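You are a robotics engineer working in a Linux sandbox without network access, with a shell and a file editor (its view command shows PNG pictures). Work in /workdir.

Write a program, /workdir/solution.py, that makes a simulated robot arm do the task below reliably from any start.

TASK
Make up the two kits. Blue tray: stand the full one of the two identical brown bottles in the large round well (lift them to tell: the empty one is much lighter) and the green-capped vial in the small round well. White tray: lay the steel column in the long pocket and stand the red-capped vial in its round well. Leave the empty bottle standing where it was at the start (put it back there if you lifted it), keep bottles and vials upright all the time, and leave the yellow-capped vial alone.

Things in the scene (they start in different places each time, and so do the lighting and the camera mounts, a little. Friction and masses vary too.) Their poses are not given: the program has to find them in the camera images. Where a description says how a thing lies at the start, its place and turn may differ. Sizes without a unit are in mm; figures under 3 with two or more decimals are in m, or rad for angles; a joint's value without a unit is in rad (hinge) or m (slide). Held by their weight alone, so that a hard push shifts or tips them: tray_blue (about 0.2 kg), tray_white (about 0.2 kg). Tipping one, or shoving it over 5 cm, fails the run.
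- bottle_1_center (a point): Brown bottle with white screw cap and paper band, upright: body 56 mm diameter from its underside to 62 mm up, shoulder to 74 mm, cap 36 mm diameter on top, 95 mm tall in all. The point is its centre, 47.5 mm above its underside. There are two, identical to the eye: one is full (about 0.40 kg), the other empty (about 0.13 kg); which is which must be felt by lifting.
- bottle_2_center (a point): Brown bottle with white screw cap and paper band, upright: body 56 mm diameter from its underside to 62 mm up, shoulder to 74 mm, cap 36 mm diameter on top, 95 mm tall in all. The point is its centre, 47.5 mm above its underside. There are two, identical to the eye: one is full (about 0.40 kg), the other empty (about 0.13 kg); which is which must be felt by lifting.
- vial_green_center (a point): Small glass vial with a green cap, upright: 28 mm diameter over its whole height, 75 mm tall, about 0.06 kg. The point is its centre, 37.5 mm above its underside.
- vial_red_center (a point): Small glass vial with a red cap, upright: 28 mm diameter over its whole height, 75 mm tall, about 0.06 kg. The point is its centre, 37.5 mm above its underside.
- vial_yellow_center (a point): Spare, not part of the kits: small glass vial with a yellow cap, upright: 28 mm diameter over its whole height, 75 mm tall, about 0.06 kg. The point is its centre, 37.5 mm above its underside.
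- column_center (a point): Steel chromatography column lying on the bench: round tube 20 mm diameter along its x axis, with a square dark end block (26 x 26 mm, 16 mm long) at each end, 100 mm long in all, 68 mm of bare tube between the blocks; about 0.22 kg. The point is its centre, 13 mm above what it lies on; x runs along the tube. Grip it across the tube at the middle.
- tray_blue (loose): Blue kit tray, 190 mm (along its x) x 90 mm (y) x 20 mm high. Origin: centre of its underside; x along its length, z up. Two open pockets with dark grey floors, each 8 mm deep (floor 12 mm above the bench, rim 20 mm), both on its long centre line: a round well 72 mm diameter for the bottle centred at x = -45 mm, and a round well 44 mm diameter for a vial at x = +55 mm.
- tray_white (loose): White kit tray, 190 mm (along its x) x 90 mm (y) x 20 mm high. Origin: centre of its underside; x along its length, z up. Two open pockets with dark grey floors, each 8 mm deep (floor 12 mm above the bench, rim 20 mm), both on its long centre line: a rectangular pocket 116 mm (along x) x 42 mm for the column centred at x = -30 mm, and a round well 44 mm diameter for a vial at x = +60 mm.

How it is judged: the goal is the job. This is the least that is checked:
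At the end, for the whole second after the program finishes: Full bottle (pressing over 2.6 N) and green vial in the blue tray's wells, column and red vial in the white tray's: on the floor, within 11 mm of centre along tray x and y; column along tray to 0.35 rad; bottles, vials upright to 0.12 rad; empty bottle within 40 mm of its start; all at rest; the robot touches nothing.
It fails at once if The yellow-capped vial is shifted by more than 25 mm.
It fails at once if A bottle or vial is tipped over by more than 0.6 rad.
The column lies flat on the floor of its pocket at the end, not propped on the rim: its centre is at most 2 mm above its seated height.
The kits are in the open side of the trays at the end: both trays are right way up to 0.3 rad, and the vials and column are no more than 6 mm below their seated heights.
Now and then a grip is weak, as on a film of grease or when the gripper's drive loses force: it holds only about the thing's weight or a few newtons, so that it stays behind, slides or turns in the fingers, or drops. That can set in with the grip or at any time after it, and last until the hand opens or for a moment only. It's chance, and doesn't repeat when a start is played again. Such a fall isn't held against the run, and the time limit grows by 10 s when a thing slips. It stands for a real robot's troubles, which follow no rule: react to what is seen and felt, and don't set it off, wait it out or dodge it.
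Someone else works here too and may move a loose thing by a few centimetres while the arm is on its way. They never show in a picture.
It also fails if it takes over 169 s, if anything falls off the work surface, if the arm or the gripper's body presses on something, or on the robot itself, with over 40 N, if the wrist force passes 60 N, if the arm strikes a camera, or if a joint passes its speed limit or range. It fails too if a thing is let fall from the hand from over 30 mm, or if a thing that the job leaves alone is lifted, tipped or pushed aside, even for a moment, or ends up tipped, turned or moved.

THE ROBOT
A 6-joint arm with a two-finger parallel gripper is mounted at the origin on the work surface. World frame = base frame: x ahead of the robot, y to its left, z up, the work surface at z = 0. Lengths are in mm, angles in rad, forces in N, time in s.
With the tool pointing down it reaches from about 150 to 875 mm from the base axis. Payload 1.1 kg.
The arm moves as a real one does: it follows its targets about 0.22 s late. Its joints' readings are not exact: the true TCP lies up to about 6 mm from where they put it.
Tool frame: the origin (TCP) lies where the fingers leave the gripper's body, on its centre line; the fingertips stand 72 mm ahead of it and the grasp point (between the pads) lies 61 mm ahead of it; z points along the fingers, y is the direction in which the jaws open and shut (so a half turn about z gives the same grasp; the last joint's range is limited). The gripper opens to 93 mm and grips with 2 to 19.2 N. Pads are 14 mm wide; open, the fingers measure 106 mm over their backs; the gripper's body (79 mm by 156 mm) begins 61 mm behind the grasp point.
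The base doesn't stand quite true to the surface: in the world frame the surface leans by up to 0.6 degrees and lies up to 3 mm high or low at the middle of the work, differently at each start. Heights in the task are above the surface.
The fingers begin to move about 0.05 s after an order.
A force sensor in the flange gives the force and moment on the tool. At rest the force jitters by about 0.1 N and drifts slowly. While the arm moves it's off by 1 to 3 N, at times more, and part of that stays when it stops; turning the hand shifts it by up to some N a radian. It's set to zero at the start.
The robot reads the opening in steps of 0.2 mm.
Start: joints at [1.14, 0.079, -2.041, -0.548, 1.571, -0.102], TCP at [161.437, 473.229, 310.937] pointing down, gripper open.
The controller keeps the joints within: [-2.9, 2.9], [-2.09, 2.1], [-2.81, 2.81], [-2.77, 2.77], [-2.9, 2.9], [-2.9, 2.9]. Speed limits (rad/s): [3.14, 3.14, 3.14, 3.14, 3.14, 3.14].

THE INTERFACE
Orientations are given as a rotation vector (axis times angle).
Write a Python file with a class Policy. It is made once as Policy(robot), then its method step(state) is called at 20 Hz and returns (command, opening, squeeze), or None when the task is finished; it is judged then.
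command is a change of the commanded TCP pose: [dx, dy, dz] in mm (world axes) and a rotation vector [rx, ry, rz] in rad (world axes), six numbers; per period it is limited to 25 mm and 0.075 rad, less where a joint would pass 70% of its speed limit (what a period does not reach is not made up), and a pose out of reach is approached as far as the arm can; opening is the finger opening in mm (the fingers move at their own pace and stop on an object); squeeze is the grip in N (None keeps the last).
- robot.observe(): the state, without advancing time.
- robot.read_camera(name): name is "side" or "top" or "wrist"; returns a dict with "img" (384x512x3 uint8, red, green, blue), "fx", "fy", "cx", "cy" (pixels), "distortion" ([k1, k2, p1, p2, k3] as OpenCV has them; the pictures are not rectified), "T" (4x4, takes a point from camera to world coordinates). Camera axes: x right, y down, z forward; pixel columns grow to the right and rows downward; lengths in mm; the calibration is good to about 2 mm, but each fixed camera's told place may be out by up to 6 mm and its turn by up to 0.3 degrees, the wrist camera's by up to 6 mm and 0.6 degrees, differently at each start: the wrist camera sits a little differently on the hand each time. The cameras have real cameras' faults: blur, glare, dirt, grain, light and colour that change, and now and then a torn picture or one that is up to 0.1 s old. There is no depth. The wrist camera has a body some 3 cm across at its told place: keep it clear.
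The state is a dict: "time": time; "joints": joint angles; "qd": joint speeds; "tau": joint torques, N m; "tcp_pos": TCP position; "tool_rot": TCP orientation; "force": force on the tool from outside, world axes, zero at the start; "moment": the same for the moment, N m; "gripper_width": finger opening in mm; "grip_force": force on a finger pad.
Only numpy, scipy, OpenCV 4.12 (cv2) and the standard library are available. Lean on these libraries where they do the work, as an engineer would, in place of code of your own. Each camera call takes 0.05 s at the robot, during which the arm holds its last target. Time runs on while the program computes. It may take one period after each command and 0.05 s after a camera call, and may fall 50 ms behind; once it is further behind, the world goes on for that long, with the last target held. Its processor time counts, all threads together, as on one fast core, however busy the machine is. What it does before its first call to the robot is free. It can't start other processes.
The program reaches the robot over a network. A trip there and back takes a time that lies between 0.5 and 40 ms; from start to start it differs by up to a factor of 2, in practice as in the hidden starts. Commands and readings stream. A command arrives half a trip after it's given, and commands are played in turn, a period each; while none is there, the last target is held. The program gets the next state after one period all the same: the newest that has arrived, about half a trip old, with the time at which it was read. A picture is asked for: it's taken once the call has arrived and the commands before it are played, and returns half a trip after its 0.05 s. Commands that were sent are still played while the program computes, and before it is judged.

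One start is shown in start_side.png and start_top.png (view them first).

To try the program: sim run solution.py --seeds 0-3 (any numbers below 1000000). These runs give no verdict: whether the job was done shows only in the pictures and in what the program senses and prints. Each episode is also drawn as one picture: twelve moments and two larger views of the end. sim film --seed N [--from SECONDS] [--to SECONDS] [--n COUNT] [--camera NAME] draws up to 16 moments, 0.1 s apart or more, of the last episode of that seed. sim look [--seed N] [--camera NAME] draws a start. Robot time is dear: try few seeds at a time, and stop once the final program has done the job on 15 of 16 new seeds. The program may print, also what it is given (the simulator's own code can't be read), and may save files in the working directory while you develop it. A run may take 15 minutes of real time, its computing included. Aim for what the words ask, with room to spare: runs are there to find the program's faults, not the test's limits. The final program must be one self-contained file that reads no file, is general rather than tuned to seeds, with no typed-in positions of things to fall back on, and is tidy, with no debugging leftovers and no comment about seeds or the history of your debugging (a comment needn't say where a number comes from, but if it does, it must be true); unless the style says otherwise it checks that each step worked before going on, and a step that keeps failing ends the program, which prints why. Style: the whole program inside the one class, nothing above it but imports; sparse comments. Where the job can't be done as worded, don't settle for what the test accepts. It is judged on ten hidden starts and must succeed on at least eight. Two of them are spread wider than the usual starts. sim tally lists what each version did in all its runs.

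View /workdir/start_side.png

View /workdir/start_top.png

```bash
cd /workdir; ls -la; sim --help; sim run --help; sim look --help; sim film --help; nproc; python3 -V
```

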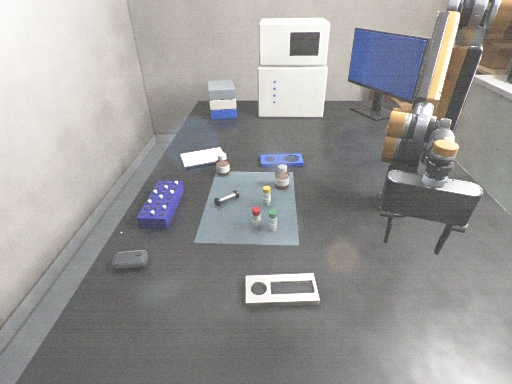

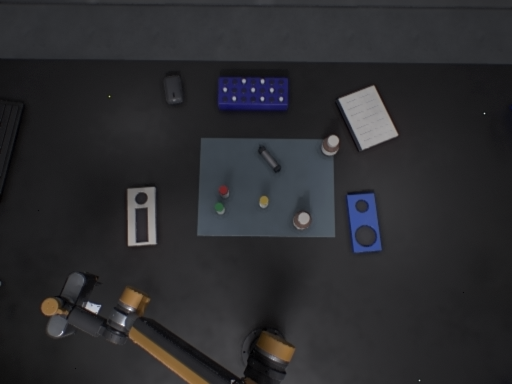

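```text
total 504
drwxr-xr-x  3 agent agent   4096 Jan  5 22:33 .
drwxr-xr-x 23 root  root    4096 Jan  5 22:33 ..
drwxr-xr-x  2 agent agent   4096 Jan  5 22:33 pics
-rw-r--r--  1 agent agent 317410 Jan  1  1970 start_side.png
-rw-r--r--  1 agent agent 180640 Jan  1  1970 start_top.png
usage: sim [-h] {run,look,film,tally} ...

positional arguments:
  {run,look,film,tally}

options:
  -h, --help            show this help message and exit
usage: sim run [-h] [--seeds SEEDS] [--film] program

positional arguments:
  program

options:
  -h, --help     show this help message and exit
  --seeds SEEDS
  --film
usage: sim look [-h] [--seed SEED] [--camera CAMERA]

options:
  -h, --help       show this help message and exit
  --seed SEED
  --camera CAMERA
usage: sim film [-h] [--seed SEED] [--from START] [--to STOP] [--n N]
                [--camera CAMERA]

options:
  -h, --help       show this help message and exit
  --seed SEED
  --from START
  --to STOP
  --n N
  --camera CAMERA
4
Python 3.13.15
```

```bash
cd /workdir; for s in 0 1 2 3 4 5 6 7; do sim look --seed $s --camera top; done; sim look --seed 0 --camera wrist; sim look --seed 1; ls pics; sim tally; python3 -c "import cv2,scipy,numpy;print(cv2.__version__,scipy.__version__,numpy.__version__)"; python3 -c "import matplotlib"
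```

```text
picture: /workdir/pics/look_1.png
picture: /workdir/pics/look_2.png
picture: /workdir/pics/look_3.png
picture: /workdir/pics/look_4.png
picture: /workdir/pics/look_5.png
picture: /workdir/pics/look_6.png
picture: /workdir/pics/look_7.png
picture: /workdir/pics/look_8.png
picture: /workdir/pics/look_9.png
picture: /workdir/pics/look_10.png
look_1.png
look_10.png
look_2.png
look_3.png
look_4.png
look_5.png
look_6.png
look_7.png
look_8.png
look_9.png
no runs yet
4.12.0 1.16.1 2.3.5
Traceback (most recent call last):
  File "<string>", line 1, in <module>
    import matplotlib
ModuleNotFoundError: No module named 'matplotlib'
```

```bash
cd /workdir; python3 -c "
import cv2,numpy as np
I=[cv2.imread(f'pics/look_{i}.png') for i in range(1,11)]
print([i.shape for i in I])
cv2.imwrite('m.png',np.vstack([np.hstack(I[i:i+3]) for i in (0,3,6)]))"
```

View /workdir/m.png

```text
[(384, 512, 3), (384, 512, 3), (384, 512, 3), (384, 512, 3), (384, 512, 3), (384, 512, 3), (384, 512, 3), (384, 512, 3), (384, 512, 3), (384, 512, 3)]
```

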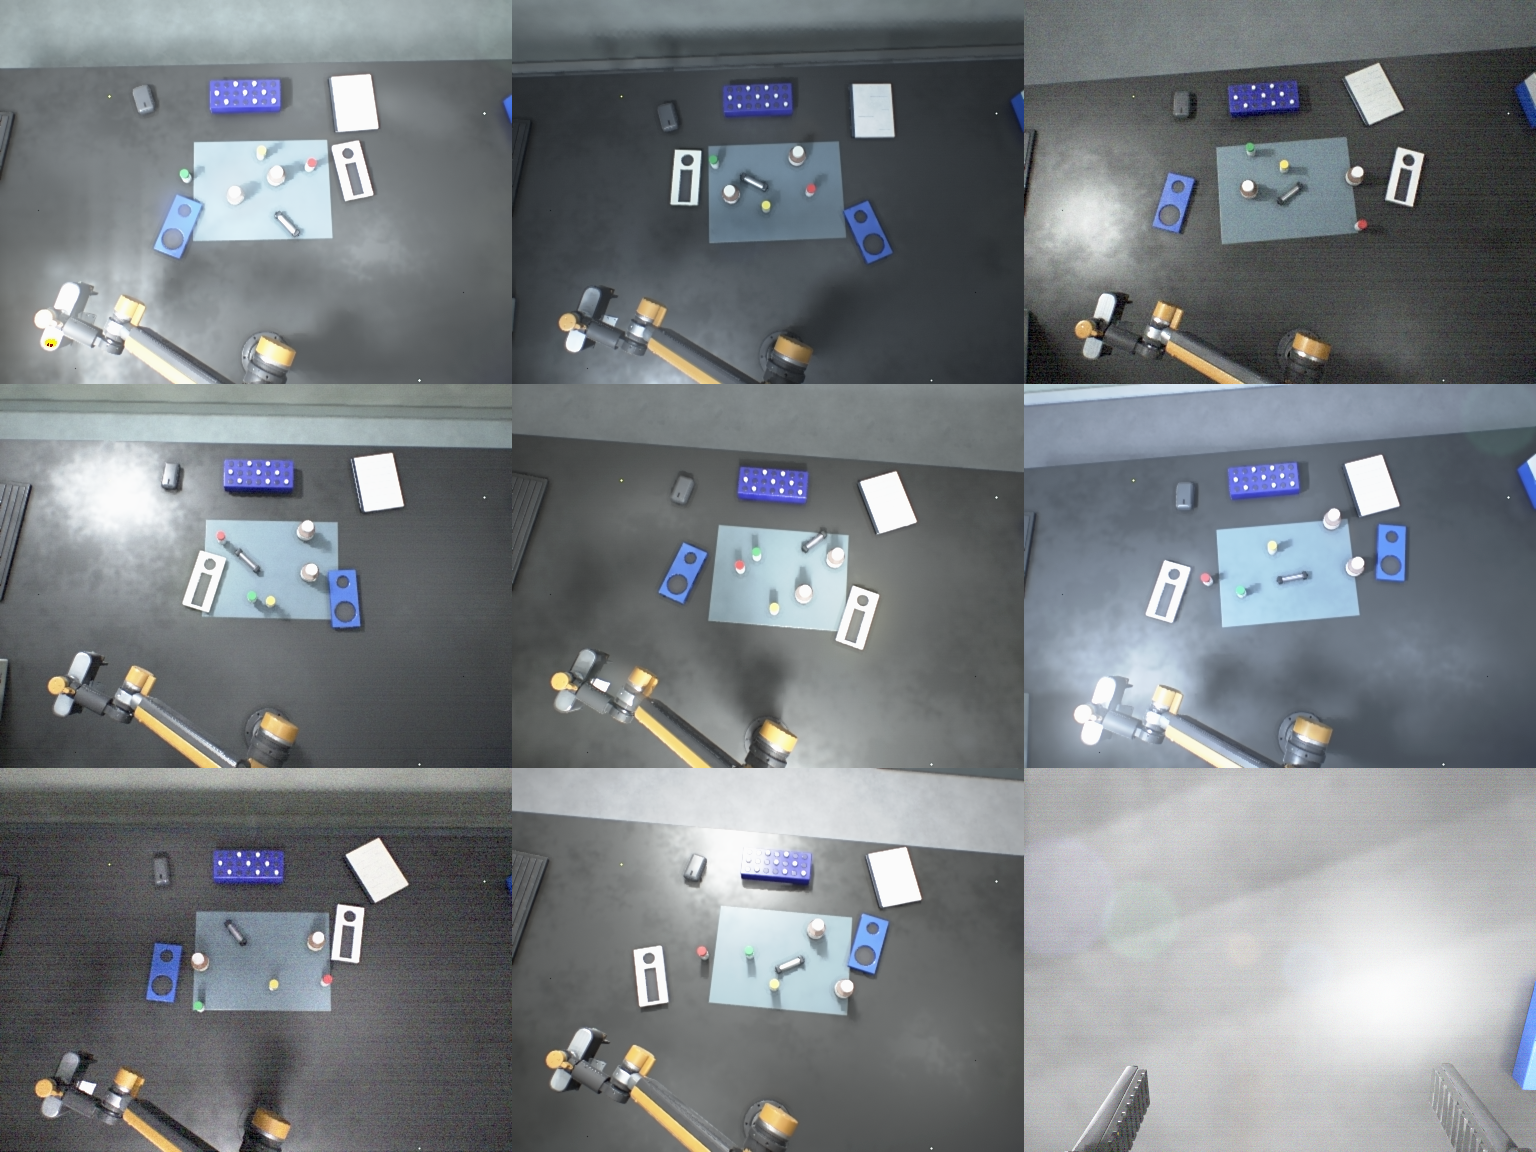

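```bash
cd /workdir; mkdir -p data; cat > probe0.py <<'E'
import numpy as np, pickle
from scipy.spatial.transform import Rotation as R
np.set_printoptions(precision=3,suppress=True)
class Policy:
    def __init__(s,robot):
        s.r=robot
        st=robot.observe(); print(st)
        for n in ('top','side','wrist'):
            c=robot.read_camera(n); print(n,{k:v for k,v in c.items() if k!='img'})
        H=np.eye(4);H[:3,:3]=R.from_rotvec(st['tool_rot']).as_matrix();H[:3,3]=st['tcp_pos']
        print(H);print(np.linalg.inv(H)@c['T'])
    def step(s,st): return None
E
sim run probe0.py --seeds 0
```

```text
seed 0: ran (1.49 s)
  peaks (forces smoothed over 0.04 s; joint_speed as a share of its limit): {'wrist_N': 0.05, 'joint_speed': 0.0}
  printed:
    {'time': 0.0, 'joints': array([ 1.14 ,  0.079, -2.042, -0.548,  1.571, -0.102]), 'qd': array([ 0.001, -0.004, -0.003, -0.002, -0.002, -0.001]), 'tau': array([ -0.009, -12.531,   8.445,  -1.652,  -0.006,   0.002]), 'tcp_pos': array([161.234, 472.79 , 310.174]), 'tool_rot': array([ 2.554,  1.827, -0.003]), 'force': array([0., 0., 0.]), 'moment': array([-0., -0.,  0.]), 'grip_force': 0.0, 'gripper_width': 93.17}
    top {'fx': 428.312, 'fy': 428.312, 'cx': 255.5, 'cy': 191.5, 'distortion': array([0., 0., 0., 0., 0.]), 'T': array([[  -0.022,   -0.978,    0.206,  232.594],
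           [  -1.   ,    0.024,    0.003,   16.885],
           [  -0.008,   -0.206,   -0.979, 1416.621],
           [   0.   ,    0.   ,    0.   ,    1.   ]])}
    side {'fx': 314.064, 'fy': 313.624, 'cx': 254.132, 'cy': 191.652, 'distortion': array([-0.055,  0.061, -0.   ,  0.001, -0.021]), 'T': array([[ -0.997,  -0.059,   0.057, 453.596],
           [ -0.08 ,   0.551,  -0.831, 973.821],
           [  0.017,  -0.832,  -0.554, 693.715],
           [  0.   ,   0.   ,   0.   ,   1.   ]])}
    wrist {'fx': 484.40000000000003, 'fy': 484.40000000000003, 'cx': 252.38000000000002, 'cy': 198.45999999999998, 'distortion': array([0.019, 0.   , 0.   , 0.   , 0.   ]), 'T': array([[  0.946,  -0.306,  -0.105, 185.934],
           [ -0.324,  -0.896,  -0.304, 555.032],
           [ -0.   ,   0.322,  -0.947, 381.314],
           [  0.   ,   0.   ,   0.   ,   1.   ]])}
    [[  0.323   0.946  -0.001 161.234]
     [  0.946  -0.323  -0.002 472.79 ]
     [ -0.002  -0.     -1.    310.174]
     [  0.      0.      0.      1.   ]]
    [[ -0.001  -0.948  -0.32   85.662]
     [  1.     -0.001  -0.001  -3.195]
     [  0.     -0.32    0.948 -71.319]
     [  0.      0.      0.      1.   ]]
1 run
```

```bash
cd /workdir; cat > probe1.py <<'E'
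import numpy as np, pickle, time
from scipy.spatial.transform import Rotation as R
np.set_printoptions(precision=2,suppress=True,linewidth=150)
class Policy:
    def __init__(s,robot):
        s.r=robot; s.st=robot.observe(); s.p=np.array(s.st['tcp_pos']); s.R=R.from_rotvec(s.st['tool_rot'])
        s.pics=[]; s.log=[]; s.op=93; s.g=s.run()
    def snap(s,n):
        c=s.r.read_camera(n); c['name']=n; c['st']=s.st; s.pics.append(c)
    def move(s,p,yaw):
        Rg=R.from_euler('z',yaw)*R.from_euler('x',np.pi)
        d=np.array(p)-s.p; w=(Rg*s.R.inv()).as_rotvec()
        n=int(max(np.linalg.norm(d)/12,np.linalg.norm(w)/0.04,8))
        u=np.diff((1-np.cos(np.linspace(0,np.pi,n+1)))/2)
        for k in u: yield np.r_[d*k,w*k]
        s.p=np.array(p,float); s.R=Rg
        for k in range(12): yield np.zeros(6)
        print(round(s.st['time'],2),s.st['tcp_pos']-s.p,s.st['joints'],s.st['force'])
    def run(s):
        for i in range(3): s.snap('top')
        s.snap('side')
        for p,y in [((380,250,300),.5),((400,80,300),0),((430,60,200),0),((430,-80,200),0),((400,-250,300),-.5)]:
            yield from s.move(p,y); s.snap('wrist'); s.snap('wrist')
        s.op=30
        for k in range(20): yield np.zeros(6)
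        s.snap('wrist')
        pickle.dump((s.pics,s.log),open('data/p1_%d.pkl'%int(abs(s.pics[0]['T'][0,3])*1000),'wb'))
    def step(s,st):
        s.st=st; s.log.append(st)
        c=next(s.g,None)
        return None if c is None else (c,s.op,10)
E
sim run probe1.py --seeds 0-3; ls -tr data
```

```text
seed 0: ran (10.02 s)
  peaks (forces smoothed over 0.04 s; joint_speed as a share of its limit): {'wrist_N': 1.09, 'joint_speed': 0.32}
  printed:
    2.15 [-0.22  0.81  0.79] [ 0.47 -0.02 -2.17 -0.59  1.57 -0.03] [ 2.77 -1.22 -0.76]
    3.58 [0.24 1.07 0.77] [ 0.07 -0.14 -2.29 -0.57  1.57  0.07] [ 3.86 -3.89 -0.  ]
    4.71 [0.2  0.63 1.89] [ 0.02  0.16 -2.35 -0.94  1.57  0.02] [ 3.76 -4.31  0.55]
    5.99 [0.16 1.28 0.71] [-0.3   0.17 -2.34 -0.94  1.57 -0.3 ] [ 4.3  -3.36 -0.46]
    7.52 [0.39 1.06 0.33] [-0.66  0.02 -2.13 -0.59  1.57 -0.17] [ 4.25 -6.66 -0.57]
seed 1: ran (10.11 s)
  peaks (forces smoothed over 0.04 s; joint_speed as a share of its limit): {'wrist_N': 1.13, 'joint_speed': 0.32}
  printed:
    2.17 [-0.21  0.81  0.81] [ 0.47 -0.02 -2.17 -0.59  1.57 -0.03] [-2.69  0.07  0.19]
    3.62 [0.25 1.07 0.79] [ 0.07 -0.14 -2.29 -0.57  1.57  0.07] [-3.59  0.96 -0.3 ]
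    4.76 [0.21 0.63 1.91] [ 0.02  0.16 -2.35 -0.94  1.57  0.02] [-3.93  0.06  0.46]
    6.05 [0.17 1.28 0.73] [-0.3   0.17 -2.34 -0.94  1.57 -0.3 ] [-4.13  0.76 -0.01]
    7.59 [0.39 1.07 0.36] [-0.66  0.02 -2.13 -0.59  1.57 -0.17] [-5.32  1.65 -0.29]
seed 2: ran (10.18 s)
  peaks (forces smoothed over 0.04 s; joint_speed as a share of its limit): {'wrist_N': 1.09, 'joint_speed': 0.32}
  printed:
    2.18 [-0.37  0.5   0.3 ] [ 0.47 -0.02 -2.17 -0.59  1.57 -0.03] [-0.78 -0.37  0.09]
    3.64 [0.09 0.77 0.24] [ 0.07 -0.14 -2.29 -0.58  1.57  0.07] [-1.01 -0.52  0.43]
    4.79 [0.05 0.3  1.41] [ 0.02  0.16 -2.35 -0.94  1.57  0.02] [-1.11 -0.61  0.52]
    6.09 [0.01 0.97 0.17] [-0.3   0.17 -2.34 -0.94  1.57 -0.3 ] [-1.6   0.09 -0.1 ]
    7.64 [ 0.25  0.77 -0.22] [-0.67  0.03 -2.13 -0.59  1.57 -0.17] [-1.63 -0.28 -0.42]
seed 3: ran (10.14 s)
  peaks (forces smoothed over 0.04 s; joint_speed as a share of its limit): {'wrist_N': 1.09, 'joint_speed': 0.32}; upsets: ['bottle_1 was moved 25 mm at 4.1 s']
  printed:
    2.17 [-0.24  0.83  0.79] [ 0.47 -0.02 -2.17 -0.59  1.57 -0.03] [-0.04 -0.7  -0.8 ]
    3.62 [0.24 1.1  0.76] [ 0.07 -0.14 -2.29 -0.57  1.57  0.07] [ 0.11 -0.97 -0.69]
    4.78 [0.2  0.62 1.93] [ 0.02  0.16 -2.35 -0.94  1.57  0.02] [-0.32 -1.08 -0.25]
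    6.08 [0.16 1.31 0.7 ] [-0.3   0.17 -2.34 -0.94  1.57 -0.3 ] [ 0.17 -0.91 -0.37]
    7.62 [0.39 1.09 0.31] [-0.66  0.02 -2.13 -0.59  1.57 -0.17] [-0.06 -1.53 -0.69]
seed 0 drawn, picture: /workdir/pics/film_5_0.png
seed 1 drawn, picture: /workdir/pics/film_5_1.png
seed 2 drawn, picture: /workdir/pics/film_5_2.png
seed 3 drawn, picture: /workdir/pics/film_5_3.png
4 run
p1_232594.pkl
p1_225021.pkl
p1_222684.pkl
p1_225856.pkl
```

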